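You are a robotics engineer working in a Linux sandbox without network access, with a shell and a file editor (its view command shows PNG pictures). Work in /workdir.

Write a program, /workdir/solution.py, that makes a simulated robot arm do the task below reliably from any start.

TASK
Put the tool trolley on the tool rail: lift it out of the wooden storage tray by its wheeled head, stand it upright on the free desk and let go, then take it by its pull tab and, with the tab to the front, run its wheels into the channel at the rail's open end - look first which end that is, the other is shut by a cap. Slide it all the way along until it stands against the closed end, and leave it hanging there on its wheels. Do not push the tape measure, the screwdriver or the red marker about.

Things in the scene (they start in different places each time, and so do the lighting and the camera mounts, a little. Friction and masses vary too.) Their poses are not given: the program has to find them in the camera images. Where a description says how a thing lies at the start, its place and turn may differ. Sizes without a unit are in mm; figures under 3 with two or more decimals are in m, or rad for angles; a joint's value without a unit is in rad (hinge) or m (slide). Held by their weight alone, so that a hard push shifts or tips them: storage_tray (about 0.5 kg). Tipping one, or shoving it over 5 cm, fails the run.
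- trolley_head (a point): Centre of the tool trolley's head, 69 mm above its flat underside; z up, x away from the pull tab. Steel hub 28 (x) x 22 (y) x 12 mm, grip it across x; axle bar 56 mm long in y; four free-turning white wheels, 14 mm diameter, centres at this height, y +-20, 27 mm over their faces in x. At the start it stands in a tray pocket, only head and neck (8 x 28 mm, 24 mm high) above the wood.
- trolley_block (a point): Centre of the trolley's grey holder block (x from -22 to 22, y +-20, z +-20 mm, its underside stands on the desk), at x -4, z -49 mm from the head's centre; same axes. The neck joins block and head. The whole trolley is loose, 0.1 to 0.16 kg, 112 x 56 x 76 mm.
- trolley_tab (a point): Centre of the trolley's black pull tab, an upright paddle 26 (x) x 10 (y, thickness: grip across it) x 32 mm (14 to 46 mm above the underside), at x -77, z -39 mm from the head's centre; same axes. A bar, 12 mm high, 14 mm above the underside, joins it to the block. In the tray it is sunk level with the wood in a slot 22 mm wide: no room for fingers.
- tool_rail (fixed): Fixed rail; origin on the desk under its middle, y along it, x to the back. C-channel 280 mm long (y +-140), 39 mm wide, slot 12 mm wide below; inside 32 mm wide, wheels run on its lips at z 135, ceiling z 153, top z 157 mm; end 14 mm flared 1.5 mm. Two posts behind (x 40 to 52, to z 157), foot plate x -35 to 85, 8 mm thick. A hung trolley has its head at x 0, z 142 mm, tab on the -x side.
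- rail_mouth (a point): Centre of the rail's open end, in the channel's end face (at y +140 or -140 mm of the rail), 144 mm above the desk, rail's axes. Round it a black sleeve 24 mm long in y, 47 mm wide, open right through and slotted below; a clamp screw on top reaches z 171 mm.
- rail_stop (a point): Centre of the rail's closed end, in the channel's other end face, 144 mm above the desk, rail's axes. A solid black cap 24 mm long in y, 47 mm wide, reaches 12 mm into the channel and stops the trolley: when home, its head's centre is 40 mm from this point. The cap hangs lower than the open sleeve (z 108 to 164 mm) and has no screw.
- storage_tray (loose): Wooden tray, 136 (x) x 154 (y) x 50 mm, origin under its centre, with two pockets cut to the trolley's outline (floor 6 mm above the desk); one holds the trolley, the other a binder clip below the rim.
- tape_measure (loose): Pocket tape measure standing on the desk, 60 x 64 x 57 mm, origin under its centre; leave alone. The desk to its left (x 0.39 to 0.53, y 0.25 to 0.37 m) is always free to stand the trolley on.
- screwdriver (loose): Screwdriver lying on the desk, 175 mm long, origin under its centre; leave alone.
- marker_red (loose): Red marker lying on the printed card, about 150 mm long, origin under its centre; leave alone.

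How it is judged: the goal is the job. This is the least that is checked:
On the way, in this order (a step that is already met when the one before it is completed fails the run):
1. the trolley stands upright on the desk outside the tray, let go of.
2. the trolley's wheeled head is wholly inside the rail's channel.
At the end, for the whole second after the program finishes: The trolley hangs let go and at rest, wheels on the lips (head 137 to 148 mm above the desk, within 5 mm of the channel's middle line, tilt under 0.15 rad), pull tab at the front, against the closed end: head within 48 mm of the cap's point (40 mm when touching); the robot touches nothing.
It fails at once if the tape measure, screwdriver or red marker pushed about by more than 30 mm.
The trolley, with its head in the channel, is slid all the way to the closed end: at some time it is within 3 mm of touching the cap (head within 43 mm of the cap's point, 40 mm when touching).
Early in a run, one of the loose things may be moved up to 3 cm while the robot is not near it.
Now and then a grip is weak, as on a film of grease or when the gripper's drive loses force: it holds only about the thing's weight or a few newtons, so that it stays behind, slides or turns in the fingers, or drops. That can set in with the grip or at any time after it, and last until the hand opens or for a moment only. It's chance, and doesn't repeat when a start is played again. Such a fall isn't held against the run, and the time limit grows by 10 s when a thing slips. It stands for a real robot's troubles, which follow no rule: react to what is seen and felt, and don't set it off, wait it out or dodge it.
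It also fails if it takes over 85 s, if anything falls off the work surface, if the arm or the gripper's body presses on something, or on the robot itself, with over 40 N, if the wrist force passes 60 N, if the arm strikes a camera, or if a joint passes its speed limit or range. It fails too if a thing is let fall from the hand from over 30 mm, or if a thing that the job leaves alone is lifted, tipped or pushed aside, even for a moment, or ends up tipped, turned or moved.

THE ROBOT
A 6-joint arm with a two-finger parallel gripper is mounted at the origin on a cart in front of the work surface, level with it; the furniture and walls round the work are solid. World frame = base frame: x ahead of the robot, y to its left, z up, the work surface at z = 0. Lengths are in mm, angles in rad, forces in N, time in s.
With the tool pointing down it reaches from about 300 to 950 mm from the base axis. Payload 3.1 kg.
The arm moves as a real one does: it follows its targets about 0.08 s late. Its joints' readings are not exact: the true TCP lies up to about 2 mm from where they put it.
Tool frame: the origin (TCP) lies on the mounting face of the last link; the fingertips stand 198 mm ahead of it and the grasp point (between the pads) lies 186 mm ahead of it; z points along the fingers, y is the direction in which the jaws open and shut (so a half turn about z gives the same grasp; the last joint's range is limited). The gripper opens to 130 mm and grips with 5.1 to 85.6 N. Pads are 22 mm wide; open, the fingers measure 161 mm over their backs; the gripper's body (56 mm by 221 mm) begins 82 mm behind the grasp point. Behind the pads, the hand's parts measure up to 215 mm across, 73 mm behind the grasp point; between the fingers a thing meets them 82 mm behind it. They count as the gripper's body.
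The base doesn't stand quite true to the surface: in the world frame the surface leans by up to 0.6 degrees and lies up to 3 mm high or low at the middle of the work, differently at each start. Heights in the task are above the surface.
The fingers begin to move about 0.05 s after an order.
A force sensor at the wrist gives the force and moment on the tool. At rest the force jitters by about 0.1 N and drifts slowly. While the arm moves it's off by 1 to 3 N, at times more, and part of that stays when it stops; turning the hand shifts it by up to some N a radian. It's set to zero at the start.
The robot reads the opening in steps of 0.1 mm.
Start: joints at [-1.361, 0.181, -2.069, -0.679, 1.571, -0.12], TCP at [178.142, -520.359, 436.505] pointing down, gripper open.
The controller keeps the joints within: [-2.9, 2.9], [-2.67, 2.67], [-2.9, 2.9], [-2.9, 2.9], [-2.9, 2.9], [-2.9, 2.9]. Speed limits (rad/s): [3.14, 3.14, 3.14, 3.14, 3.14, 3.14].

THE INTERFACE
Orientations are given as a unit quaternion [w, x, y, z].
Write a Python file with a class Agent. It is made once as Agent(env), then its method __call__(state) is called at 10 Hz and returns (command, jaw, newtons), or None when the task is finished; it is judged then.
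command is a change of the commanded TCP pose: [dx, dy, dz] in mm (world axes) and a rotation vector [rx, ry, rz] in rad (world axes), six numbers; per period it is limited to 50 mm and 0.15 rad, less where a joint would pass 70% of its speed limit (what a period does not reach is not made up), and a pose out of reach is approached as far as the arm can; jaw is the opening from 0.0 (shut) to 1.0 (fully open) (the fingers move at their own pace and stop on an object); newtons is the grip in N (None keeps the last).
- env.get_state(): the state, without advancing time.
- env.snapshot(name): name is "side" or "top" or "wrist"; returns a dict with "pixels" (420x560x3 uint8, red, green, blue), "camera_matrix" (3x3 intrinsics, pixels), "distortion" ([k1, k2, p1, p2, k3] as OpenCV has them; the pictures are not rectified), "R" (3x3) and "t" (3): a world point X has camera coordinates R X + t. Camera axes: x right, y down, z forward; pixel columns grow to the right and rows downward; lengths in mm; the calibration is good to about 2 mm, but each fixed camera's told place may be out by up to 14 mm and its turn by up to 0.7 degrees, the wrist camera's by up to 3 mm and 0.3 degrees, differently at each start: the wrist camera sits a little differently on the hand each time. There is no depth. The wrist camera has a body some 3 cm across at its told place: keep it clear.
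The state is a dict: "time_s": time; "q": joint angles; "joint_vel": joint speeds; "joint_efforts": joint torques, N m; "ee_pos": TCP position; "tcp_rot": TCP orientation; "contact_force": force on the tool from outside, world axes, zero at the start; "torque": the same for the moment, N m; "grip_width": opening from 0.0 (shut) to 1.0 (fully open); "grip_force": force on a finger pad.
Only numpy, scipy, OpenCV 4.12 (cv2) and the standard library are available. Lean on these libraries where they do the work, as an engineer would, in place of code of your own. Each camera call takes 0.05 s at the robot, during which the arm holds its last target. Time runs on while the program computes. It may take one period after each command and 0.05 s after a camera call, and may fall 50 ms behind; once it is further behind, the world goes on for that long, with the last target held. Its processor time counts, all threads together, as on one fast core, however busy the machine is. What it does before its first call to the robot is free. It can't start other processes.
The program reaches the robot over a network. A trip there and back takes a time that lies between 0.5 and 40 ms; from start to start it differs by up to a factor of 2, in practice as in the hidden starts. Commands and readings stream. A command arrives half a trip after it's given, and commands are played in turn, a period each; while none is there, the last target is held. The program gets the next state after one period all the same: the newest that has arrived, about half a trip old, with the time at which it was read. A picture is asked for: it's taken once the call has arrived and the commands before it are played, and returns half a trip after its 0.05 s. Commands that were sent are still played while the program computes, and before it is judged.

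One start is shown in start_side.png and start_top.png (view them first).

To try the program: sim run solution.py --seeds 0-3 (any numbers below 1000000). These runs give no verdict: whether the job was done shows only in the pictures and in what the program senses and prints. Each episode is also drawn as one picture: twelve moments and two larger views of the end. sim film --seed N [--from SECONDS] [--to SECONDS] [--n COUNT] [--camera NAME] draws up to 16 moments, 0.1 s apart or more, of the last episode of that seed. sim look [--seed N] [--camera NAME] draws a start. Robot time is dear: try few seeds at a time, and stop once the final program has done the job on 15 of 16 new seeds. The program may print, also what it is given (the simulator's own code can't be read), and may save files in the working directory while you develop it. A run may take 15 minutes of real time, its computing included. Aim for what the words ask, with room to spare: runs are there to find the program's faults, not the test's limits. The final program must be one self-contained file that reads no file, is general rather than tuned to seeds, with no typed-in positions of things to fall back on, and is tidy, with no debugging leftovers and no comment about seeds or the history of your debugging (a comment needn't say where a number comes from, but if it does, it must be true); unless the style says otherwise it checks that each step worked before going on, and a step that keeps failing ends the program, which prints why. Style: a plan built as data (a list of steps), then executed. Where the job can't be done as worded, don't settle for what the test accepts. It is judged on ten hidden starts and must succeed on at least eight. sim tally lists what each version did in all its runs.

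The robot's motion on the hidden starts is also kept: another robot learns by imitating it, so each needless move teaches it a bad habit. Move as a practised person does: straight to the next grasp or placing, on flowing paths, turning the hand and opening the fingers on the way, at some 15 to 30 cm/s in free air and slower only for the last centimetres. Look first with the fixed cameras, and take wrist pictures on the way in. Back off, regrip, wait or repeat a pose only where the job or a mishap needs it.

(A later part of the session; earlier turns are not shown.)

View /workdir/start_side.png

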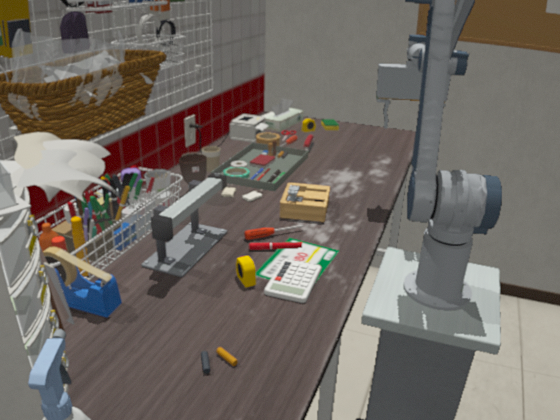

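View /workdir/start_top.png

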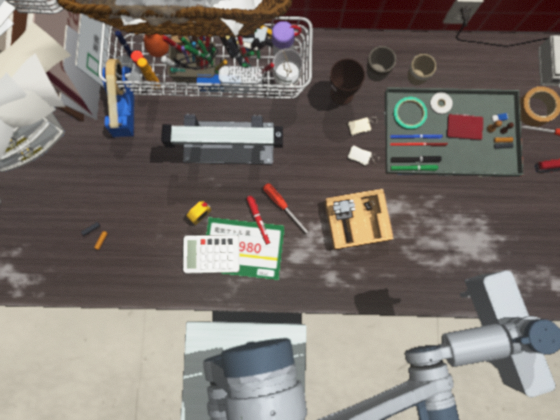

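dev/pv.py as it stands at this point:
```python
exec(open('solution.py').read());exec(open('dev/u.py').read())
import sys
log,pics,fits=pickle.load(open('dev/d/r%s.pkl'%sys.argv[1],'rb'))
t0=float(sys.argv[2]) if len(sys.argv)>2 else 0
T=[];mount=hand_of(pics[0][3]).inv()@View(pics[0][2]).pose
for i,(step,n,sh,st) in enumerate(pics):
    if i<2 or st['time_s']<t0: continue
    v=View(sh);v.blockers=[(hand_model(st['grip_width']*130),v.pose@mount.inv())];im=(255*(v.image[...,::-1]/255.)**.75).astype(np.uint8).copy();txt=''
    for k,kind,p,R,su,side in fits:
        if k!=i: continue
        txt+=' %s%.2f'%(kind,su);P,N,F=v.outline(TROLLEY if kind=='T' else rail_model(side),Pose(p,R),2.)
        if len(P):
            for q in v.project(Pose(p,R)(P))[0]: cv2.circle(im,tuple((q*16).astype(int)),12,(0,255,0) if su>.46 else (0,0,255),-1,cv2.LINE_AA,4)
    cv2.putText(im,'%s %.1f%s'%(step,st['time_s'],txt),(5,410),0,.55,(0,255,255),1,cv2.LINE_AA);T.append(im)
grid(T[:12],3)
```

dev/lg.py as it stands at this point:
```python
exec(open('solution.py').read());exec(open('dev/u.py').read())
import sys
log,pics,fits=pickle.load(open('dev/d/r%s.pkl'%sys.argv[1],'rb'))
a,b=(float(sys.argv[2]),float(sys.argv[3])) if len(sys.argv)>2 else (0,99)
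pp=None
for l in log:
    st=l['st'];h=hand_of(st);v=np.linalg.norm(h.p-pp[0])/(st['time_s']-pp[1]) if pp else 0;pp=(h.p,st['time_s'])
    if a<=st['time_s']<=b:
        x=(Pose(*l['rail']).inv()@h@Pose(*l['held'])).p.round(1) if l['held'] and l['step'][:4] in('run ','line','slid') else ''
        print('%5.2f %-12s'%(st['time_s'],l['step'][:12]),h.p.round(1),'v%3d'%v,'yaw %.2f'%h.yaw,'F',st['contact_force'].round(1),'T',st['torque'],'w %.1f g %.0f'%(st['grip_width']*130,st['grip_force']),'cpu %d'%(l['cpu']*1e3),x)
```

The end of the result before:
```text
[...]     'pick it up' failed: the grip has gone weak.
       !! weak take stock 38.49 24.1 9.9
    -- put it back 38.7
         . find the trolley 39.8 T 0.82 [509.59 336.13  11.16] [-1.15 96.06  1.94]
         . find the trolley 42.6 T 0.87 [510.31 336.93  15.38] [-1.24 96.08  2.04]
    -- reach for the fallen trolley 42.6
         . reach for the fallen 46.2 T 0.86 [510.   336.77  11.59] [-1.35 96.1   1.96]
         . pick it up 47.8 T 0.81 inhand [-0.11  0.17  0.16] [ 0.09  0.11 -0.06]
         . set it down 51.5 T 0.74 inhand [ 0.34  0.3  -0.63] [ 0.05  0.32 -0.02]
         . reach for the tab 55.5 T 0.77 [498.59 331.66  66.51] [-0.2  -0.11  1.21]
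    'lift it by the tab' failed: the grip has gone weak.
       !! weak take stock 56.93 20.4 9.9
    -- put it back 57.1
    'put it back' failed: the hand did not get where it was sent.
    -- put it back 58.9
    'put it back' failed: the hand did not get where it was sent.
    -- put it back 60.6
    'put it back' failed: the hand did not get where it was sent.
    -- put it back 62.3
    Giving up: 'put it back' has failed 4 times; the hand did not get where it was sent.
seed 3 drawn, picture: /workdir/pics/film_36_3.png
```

```bash
cd /workdir; python3 dev/pv.py 1 5; cp dev/T.png dev/S.png; python3 dev/pv.py 3 13;  python3 dev/lg.py 3 56.4 58.6 | cut -c1-130; python3 dev/lg.py 1 13.5 15 | cut -c1-130
```

View /workdir/pics/film_35_1.png

View /workdir/dev/T.png

```text
56.43 grip the tab [423.  331.4  28.9] v 22 yaw 0.02 F [ 0.2 -0.2 -0.2] T [ 0.01 -0.   -0.  ] w 50.0 g 0 cpu 0 
56.53 grip the tab [422.9 331.7  28.5] v  5 yaw 0.02 F [0.1 0.  0.2] T [ 0. -0. -0.] w 48.9 g 0 cpu 0 
56.63 grip the tab [422.8 331.9  28.5] v  2 yaw 0.02 F [-0.   0.1  0.3] T [ 0.01 -0.    0.01] w 27.0 g 0 cpu 0 
56.73 lift it by t [422.9 331.7  28.5] v  2 yaw 0.02 F [0.5 0.3 0.6] T [ 0.03 -0.03  0.01] w 9.6 g 80 cpu 0 
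56.83 lift it by t [422.9 331.7  28.5] v  0 yaw 0.02 F [ 0.2 -0.2  0.4] T [ 0.   -0.01 -0.01] w 9.6 g 80 cpu 0 
56.93 take stock   [422.8 331.3  29.2] v  8 yaw 0.02 F [ 0.   0.1 -1. ] T [ 0.03 -0.02 -0.01] w 9.9 g 20 cpu 0 
57.03 take stock   [422.4 331.5  32.3] v 31 yaw 0.02 F [ 0.3 -0.1  0.6] T [ 0.02 -0.04 -0.02] w 9.9 g 19 cpu 0 
57.13 put it back  [422.2 331.6  33.2] v  8 yaw 0.02 F [ 0.2  0.  -0.4] T [ 0.03 -0.02 -0.01] w 9.9 g 19 cpu 0 
57.23 put it back  [422.1 331.6  33.3] v  1 yaw 0.02 F [ 0.2  0.1 -0.1] T [ 0.02 -0.04 -0.01] w 9.9 g 19 cpu 0 
57.33 put it back  [422.1 331.7  33.2] v  0 yaw 0.02 F [-0.1  0.   0.5] T [-0.01  0.01 -0.02] w 9.9 g 19 cpu 0 
57.43 put it back  [422.1 332.   32.2] v 10 yaw 0.02 F [-0.4 -0.2  0.3] T [-0.    0.04 -0.01] w 9.9 g 19 cpu 0 
57.53 put it back  [422.2 332.3  30.7] v 15 yaw 0.02 F [-0.3 -0.5 -0.1] T [-0.01  0.05 -0.01] w 9.9 g 19 cpu 0 
57.63 put it back  [422.1 332.5  29.1] v 15 yaw 0.02 F [-0.3 -0.3 -0.2] T [-0.02  0.06 -0.01] w 9.9 g 19 cpu 0 
57.73 put it back  [422.3 332.6  28.7] v  4 yaw 0.02 F [-0.4 -0.4  1.3] T [-0.03  0.09 -0.01] w 9.9 g 19 cpu 0 
57.83 put it back  [422.3 332.6  28.5] v  1 yaw 0.02 F [-0.5 -0.3  1.4] T [-0.03  0.09 -0.  ] w 9.9 g 19 cpu 0 
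57.93 put it back  [422.3 332.6  28.5] v  0 yaw 0.02 F [-0.2 -0.3  1.3] T [-0.02  0.07 -0.01] w 9.9 g 19 cpu 0 
58.03 put it back  [422.3 332.6  28.4] v  0 yaw 0.02 F [-0.5 -0.   1.2] T [0.04 0.09 0.  ] w 9.9 g 19 cpu 0 
58.13 put it back  [422.3 332.5  28.4] v  0 yaw 0.02 F [-0.4 -0.   1.4] T [0.06 0.09 0.01] w 9.9 g 19 cpu 0 
58.23 put it back  [422.3 332.5  28.4] v  0 yaw 0.02 F [-0.6  0.1  1.3] T [0.09 0.08 0.01] w 9.9 g 19 cpu 0 
58.33 put it back  [422.3 332.5  28.4] v  0 yaw 0.02 F [-0.3  0.1  1.3] T [0.09 0.06 0.02] w 9.9 g 19 cpu 0 
58.43 put it back  [422.3 332.5  28.4] v  0 yaw 0.02 F [-0.3  0.2  1.3] T [0.1  0.05 0.01] w 9.9 g 19 cpu 0 
58.53 put it back  [422.3 332.5  28.4] v  0 yaw 0.02 F [-0.3  0.2  1.3] T [0.11 0.05 0.02] w 9.9 g 19 cpu 0 
Traceback (most recent call last):
  File "/workdir/dev/pv.py", line 15, in <module>
    grid(T[:12],3)
    ~~~~^^^^^^^^^^
  File "<string>", line 19, in grid
ValueError: need at least one array to concatenate
```

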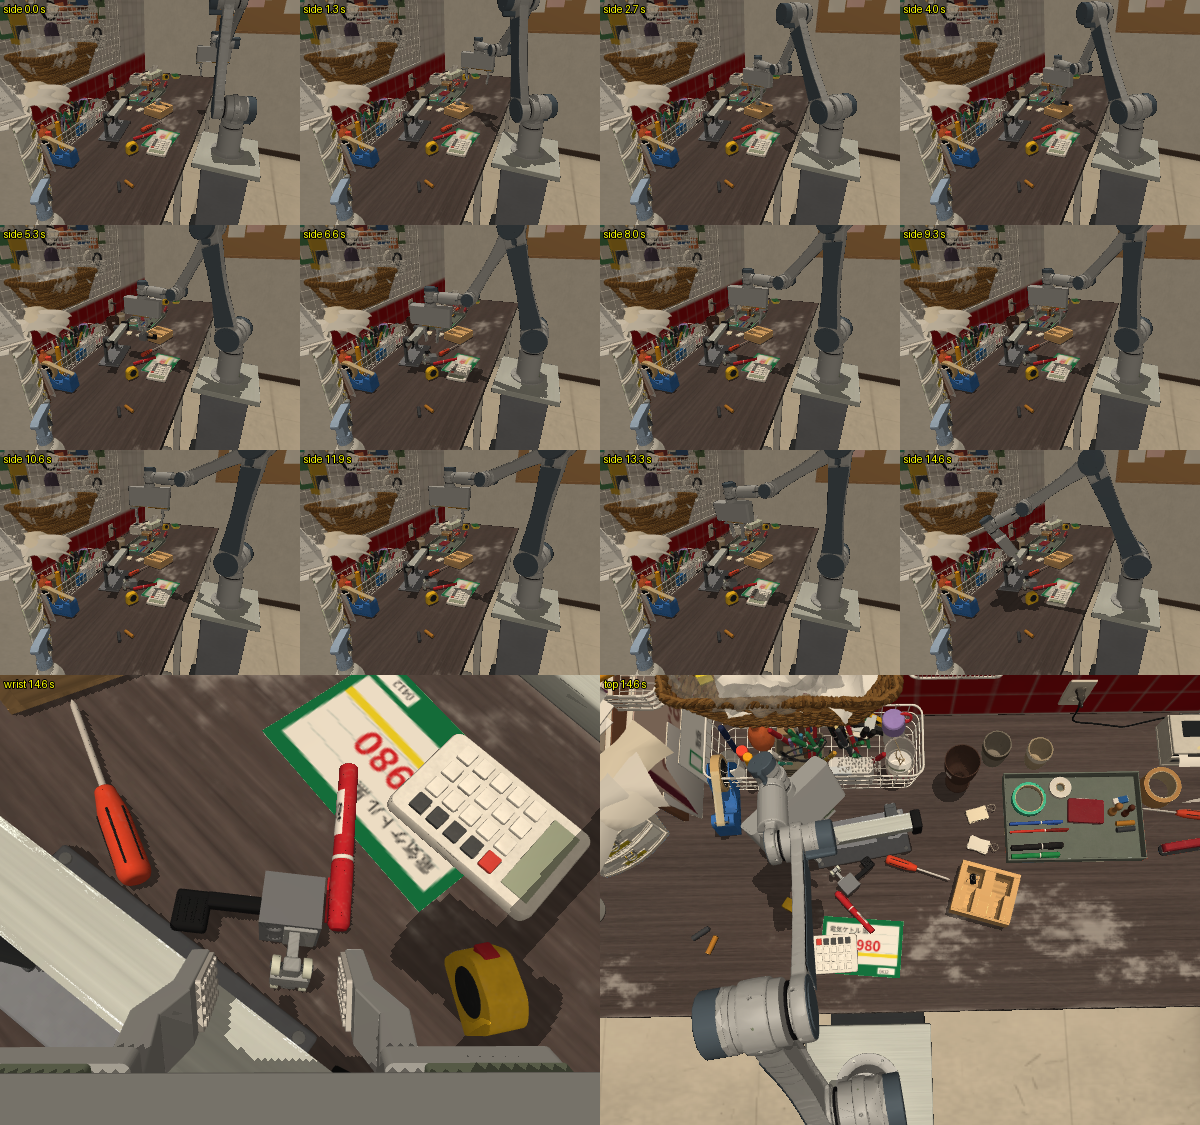

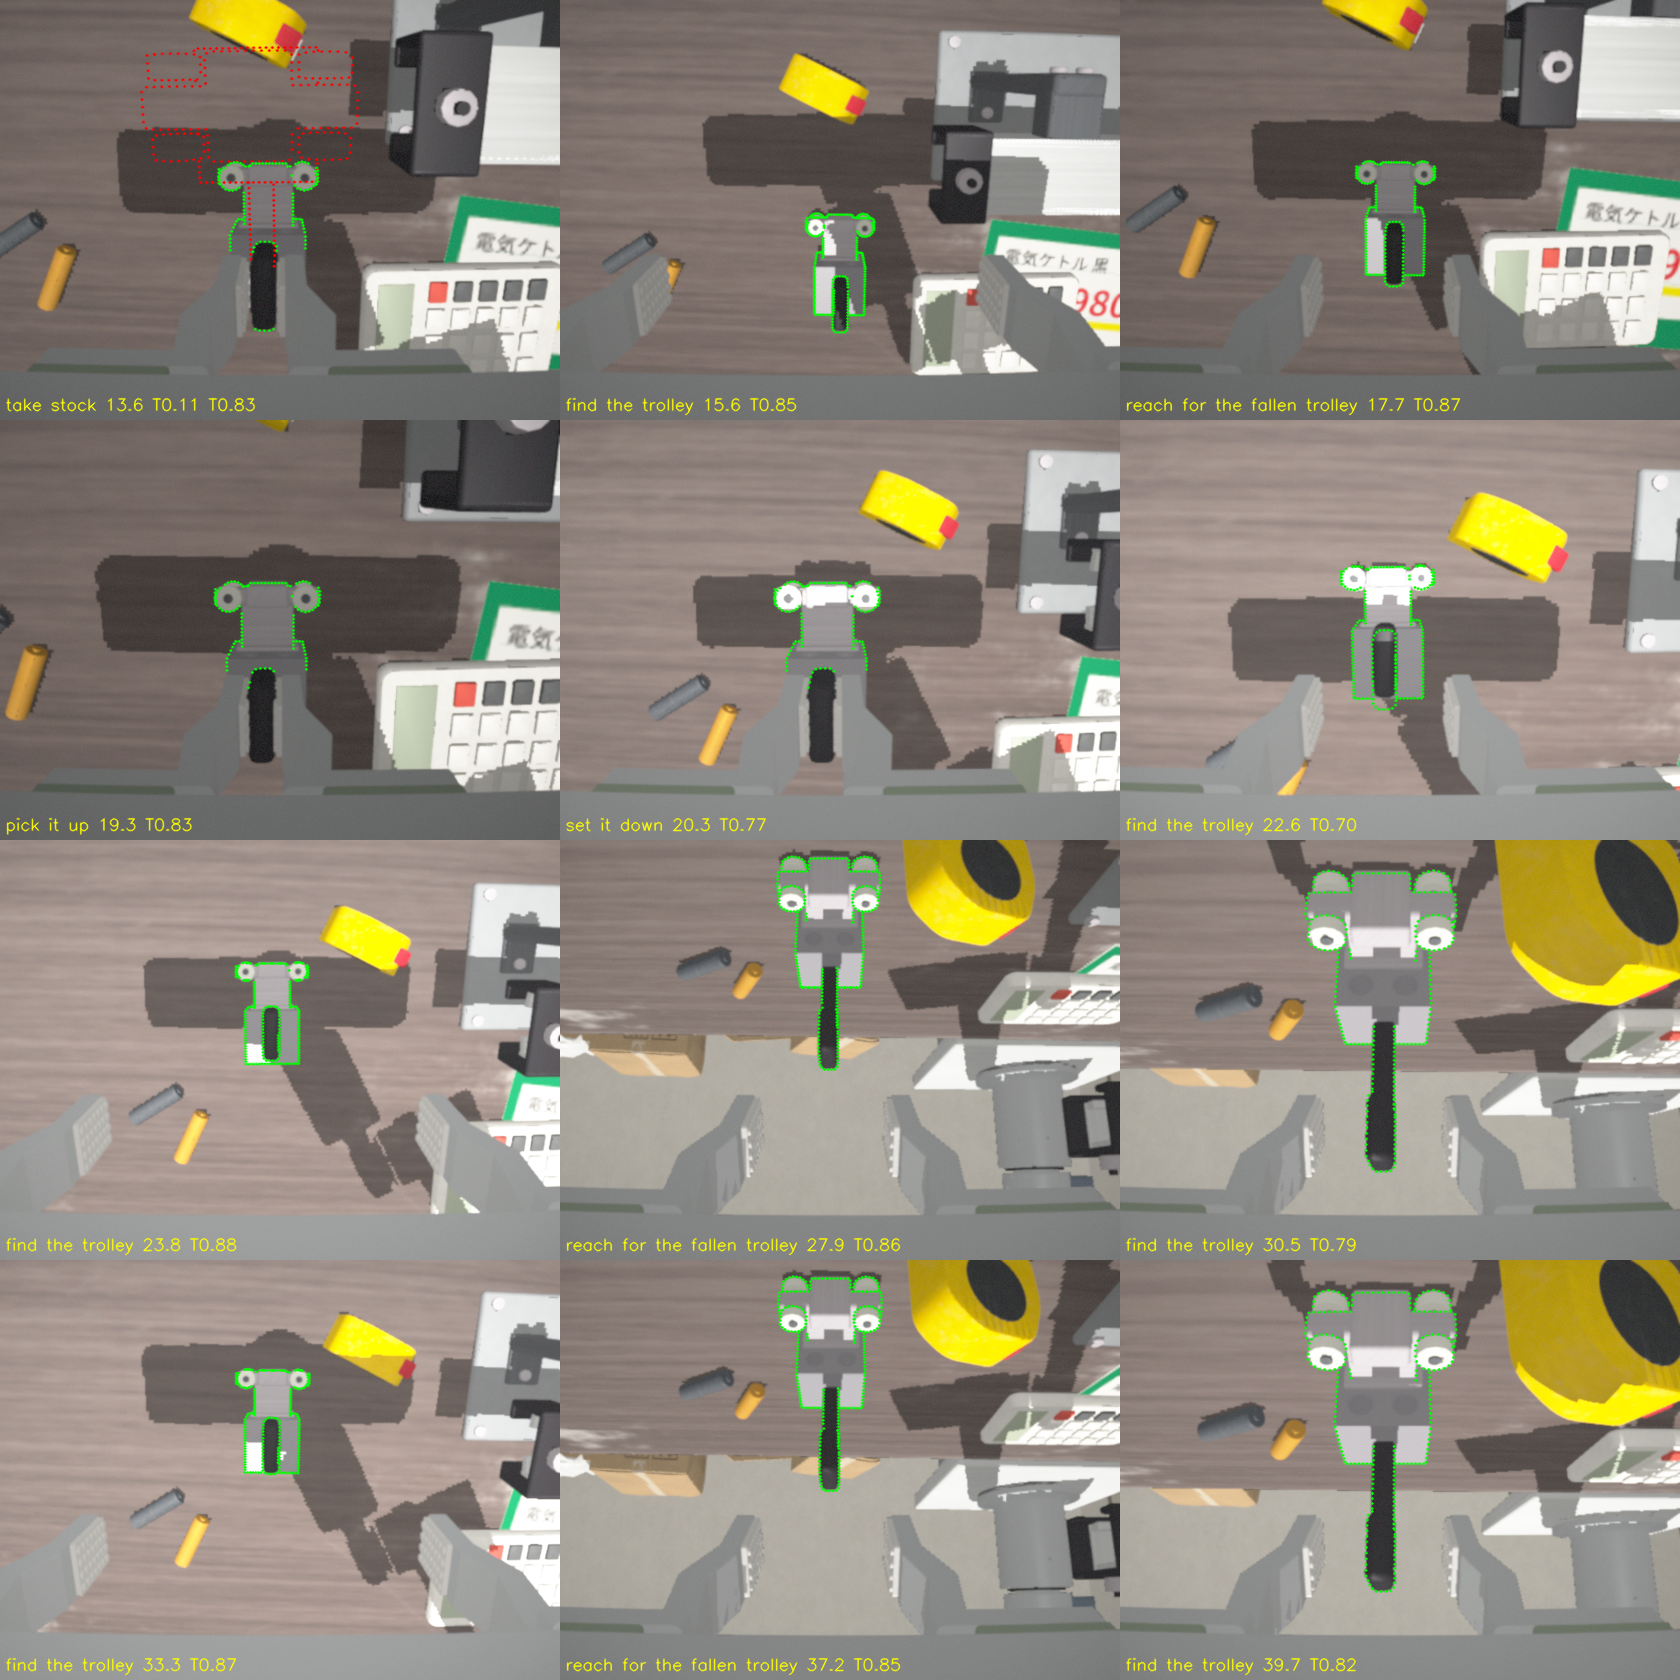

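```bash
cd /workdir; python3 - <<'E'
exec(open('solution.py').read());exec(open('dev/u.py').read())
log,pics,f=pickle.load(open('dev/d/r3.pkl','rb'))
e=[]
for i,l in enumerate(log):
    h=hand_of(l['st']);e.append((l['st']['q'][5]-last_joint(h)))
    if i>5 and np.abs(l['st']['joint_vel']).max()<.015 and np.allclose(l['tp'],log[i-3]['tp'],atol=.1) and l['st']['time_s']<59:
        print(round(l['st']['time_s'],1),l['step'][:14],h.p-l['tp'],rotvec(h.R@l['tR'].T)*57.3,l['st']['contact_force'].round(1))
print(np.min(e),np.max(e),np.array([l['st']['q'] for l in log]).min(0),np.array([l['st']['q'] for l in log]).max(0))
E
```

```text
11.5 grip the tab [0.25 0.09 0.28] [ 0.03 -0.02  0.02] [-0.3 -0.2  0. ]
14.3 find the troll [-0.36 -0.6  -0.89] [-0.12  0.04 -0.01] [ 0.   0.1 -0.1]
14.4 find the troll [-0.18 -0.41 -0.54] [-0.07  0.02 -0.01] [-0.  -0.1 -0.1]
18.7 grip the falle [ 0.41 -0.1   0.25] [-0.02 -0.05 -0.  ] [-0.1  0.1  0.1]
29.0 grip the falle [ 0.22 -0.02 -0.02] [ 0.01 -0.01  0.  ] [ 0.  -0.   0.1]
30.4 find the troll [-0.67 -0.22 -0.53] [-0.01  0.04 -0.01] [-0.1 -0.3  0.1]
39.6 find the troll [-0.71 -0.22 -0.59] [-0.02  0.04 -0.  ] [-0.1 -0.   0.2]
47.1 grip the falle [-0.17  0.5  -0.03] [ 0.01 -0.01  0.06] [ 0.1 -0.2  0.5]
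56.6 grip the tab [1.2  1.88 0.98] [-0.1   0.07 -0.03] [-0.   0.1  0.3]
57.8 put it back [0.66 2.57 1.02] [ 0.    0.14 -0.05] [-0.5 -0.3  1.4]
57.9 put it back [0.67 2.56 0.96] [-0.    0.14 -0.03] [-0.2 -0.3  1.3]
58.0 put it back [0.67 2.52 0.91] [-0.01  0.14 -0.01] [-0.5 -0.   1.2]
58.1 put it back [0.72 2.45 0.9 ] [-0.04  0.12  0.07] [-0.4 -0.   1.4]
58.2 put it back [0.72 2.42 0.88] [-0.06  0.11  0.11] [-0.6  0.1  1.3]
58.3 put it back [0.71 2.42 0.87] [-0.08  0.1   0.12] [-0.3  0.1  1.3]
58.4 put it back [0.72 2.43 0.86] [-0.08  0.09  0.12] [-0.3  0.2  1.3]
58.5 put it back [0.72 2.42 0.87] [-0.09  0.09  0.13] [-0.3  0.2  1.3]
58.6 put it back [0.72 2.42 0.87] [-0.09  0.08  0.13] [-0.2  0.2  1.2]
58.7 take stock [0.72 2.42 0.87] [-0.1   0.08  0.13] [-0.1  0.3  1.2]
58.8 take stock [0.71 2.42 0.86] [-0.1   0.08  0.13] [-0.3  0.3  1.1]
58.9 put it back [0.72 2.42 0.86] [-0.1   0.08  0.13] [-0.2  0.3  1.3]
-0.15849966725081 0.04468601442069359 [-1.36  0.11 -2.66 -2.9   1.03 -0.12] [ 0.82  1.35 -0.9   0.75  1.87  2.11]
```

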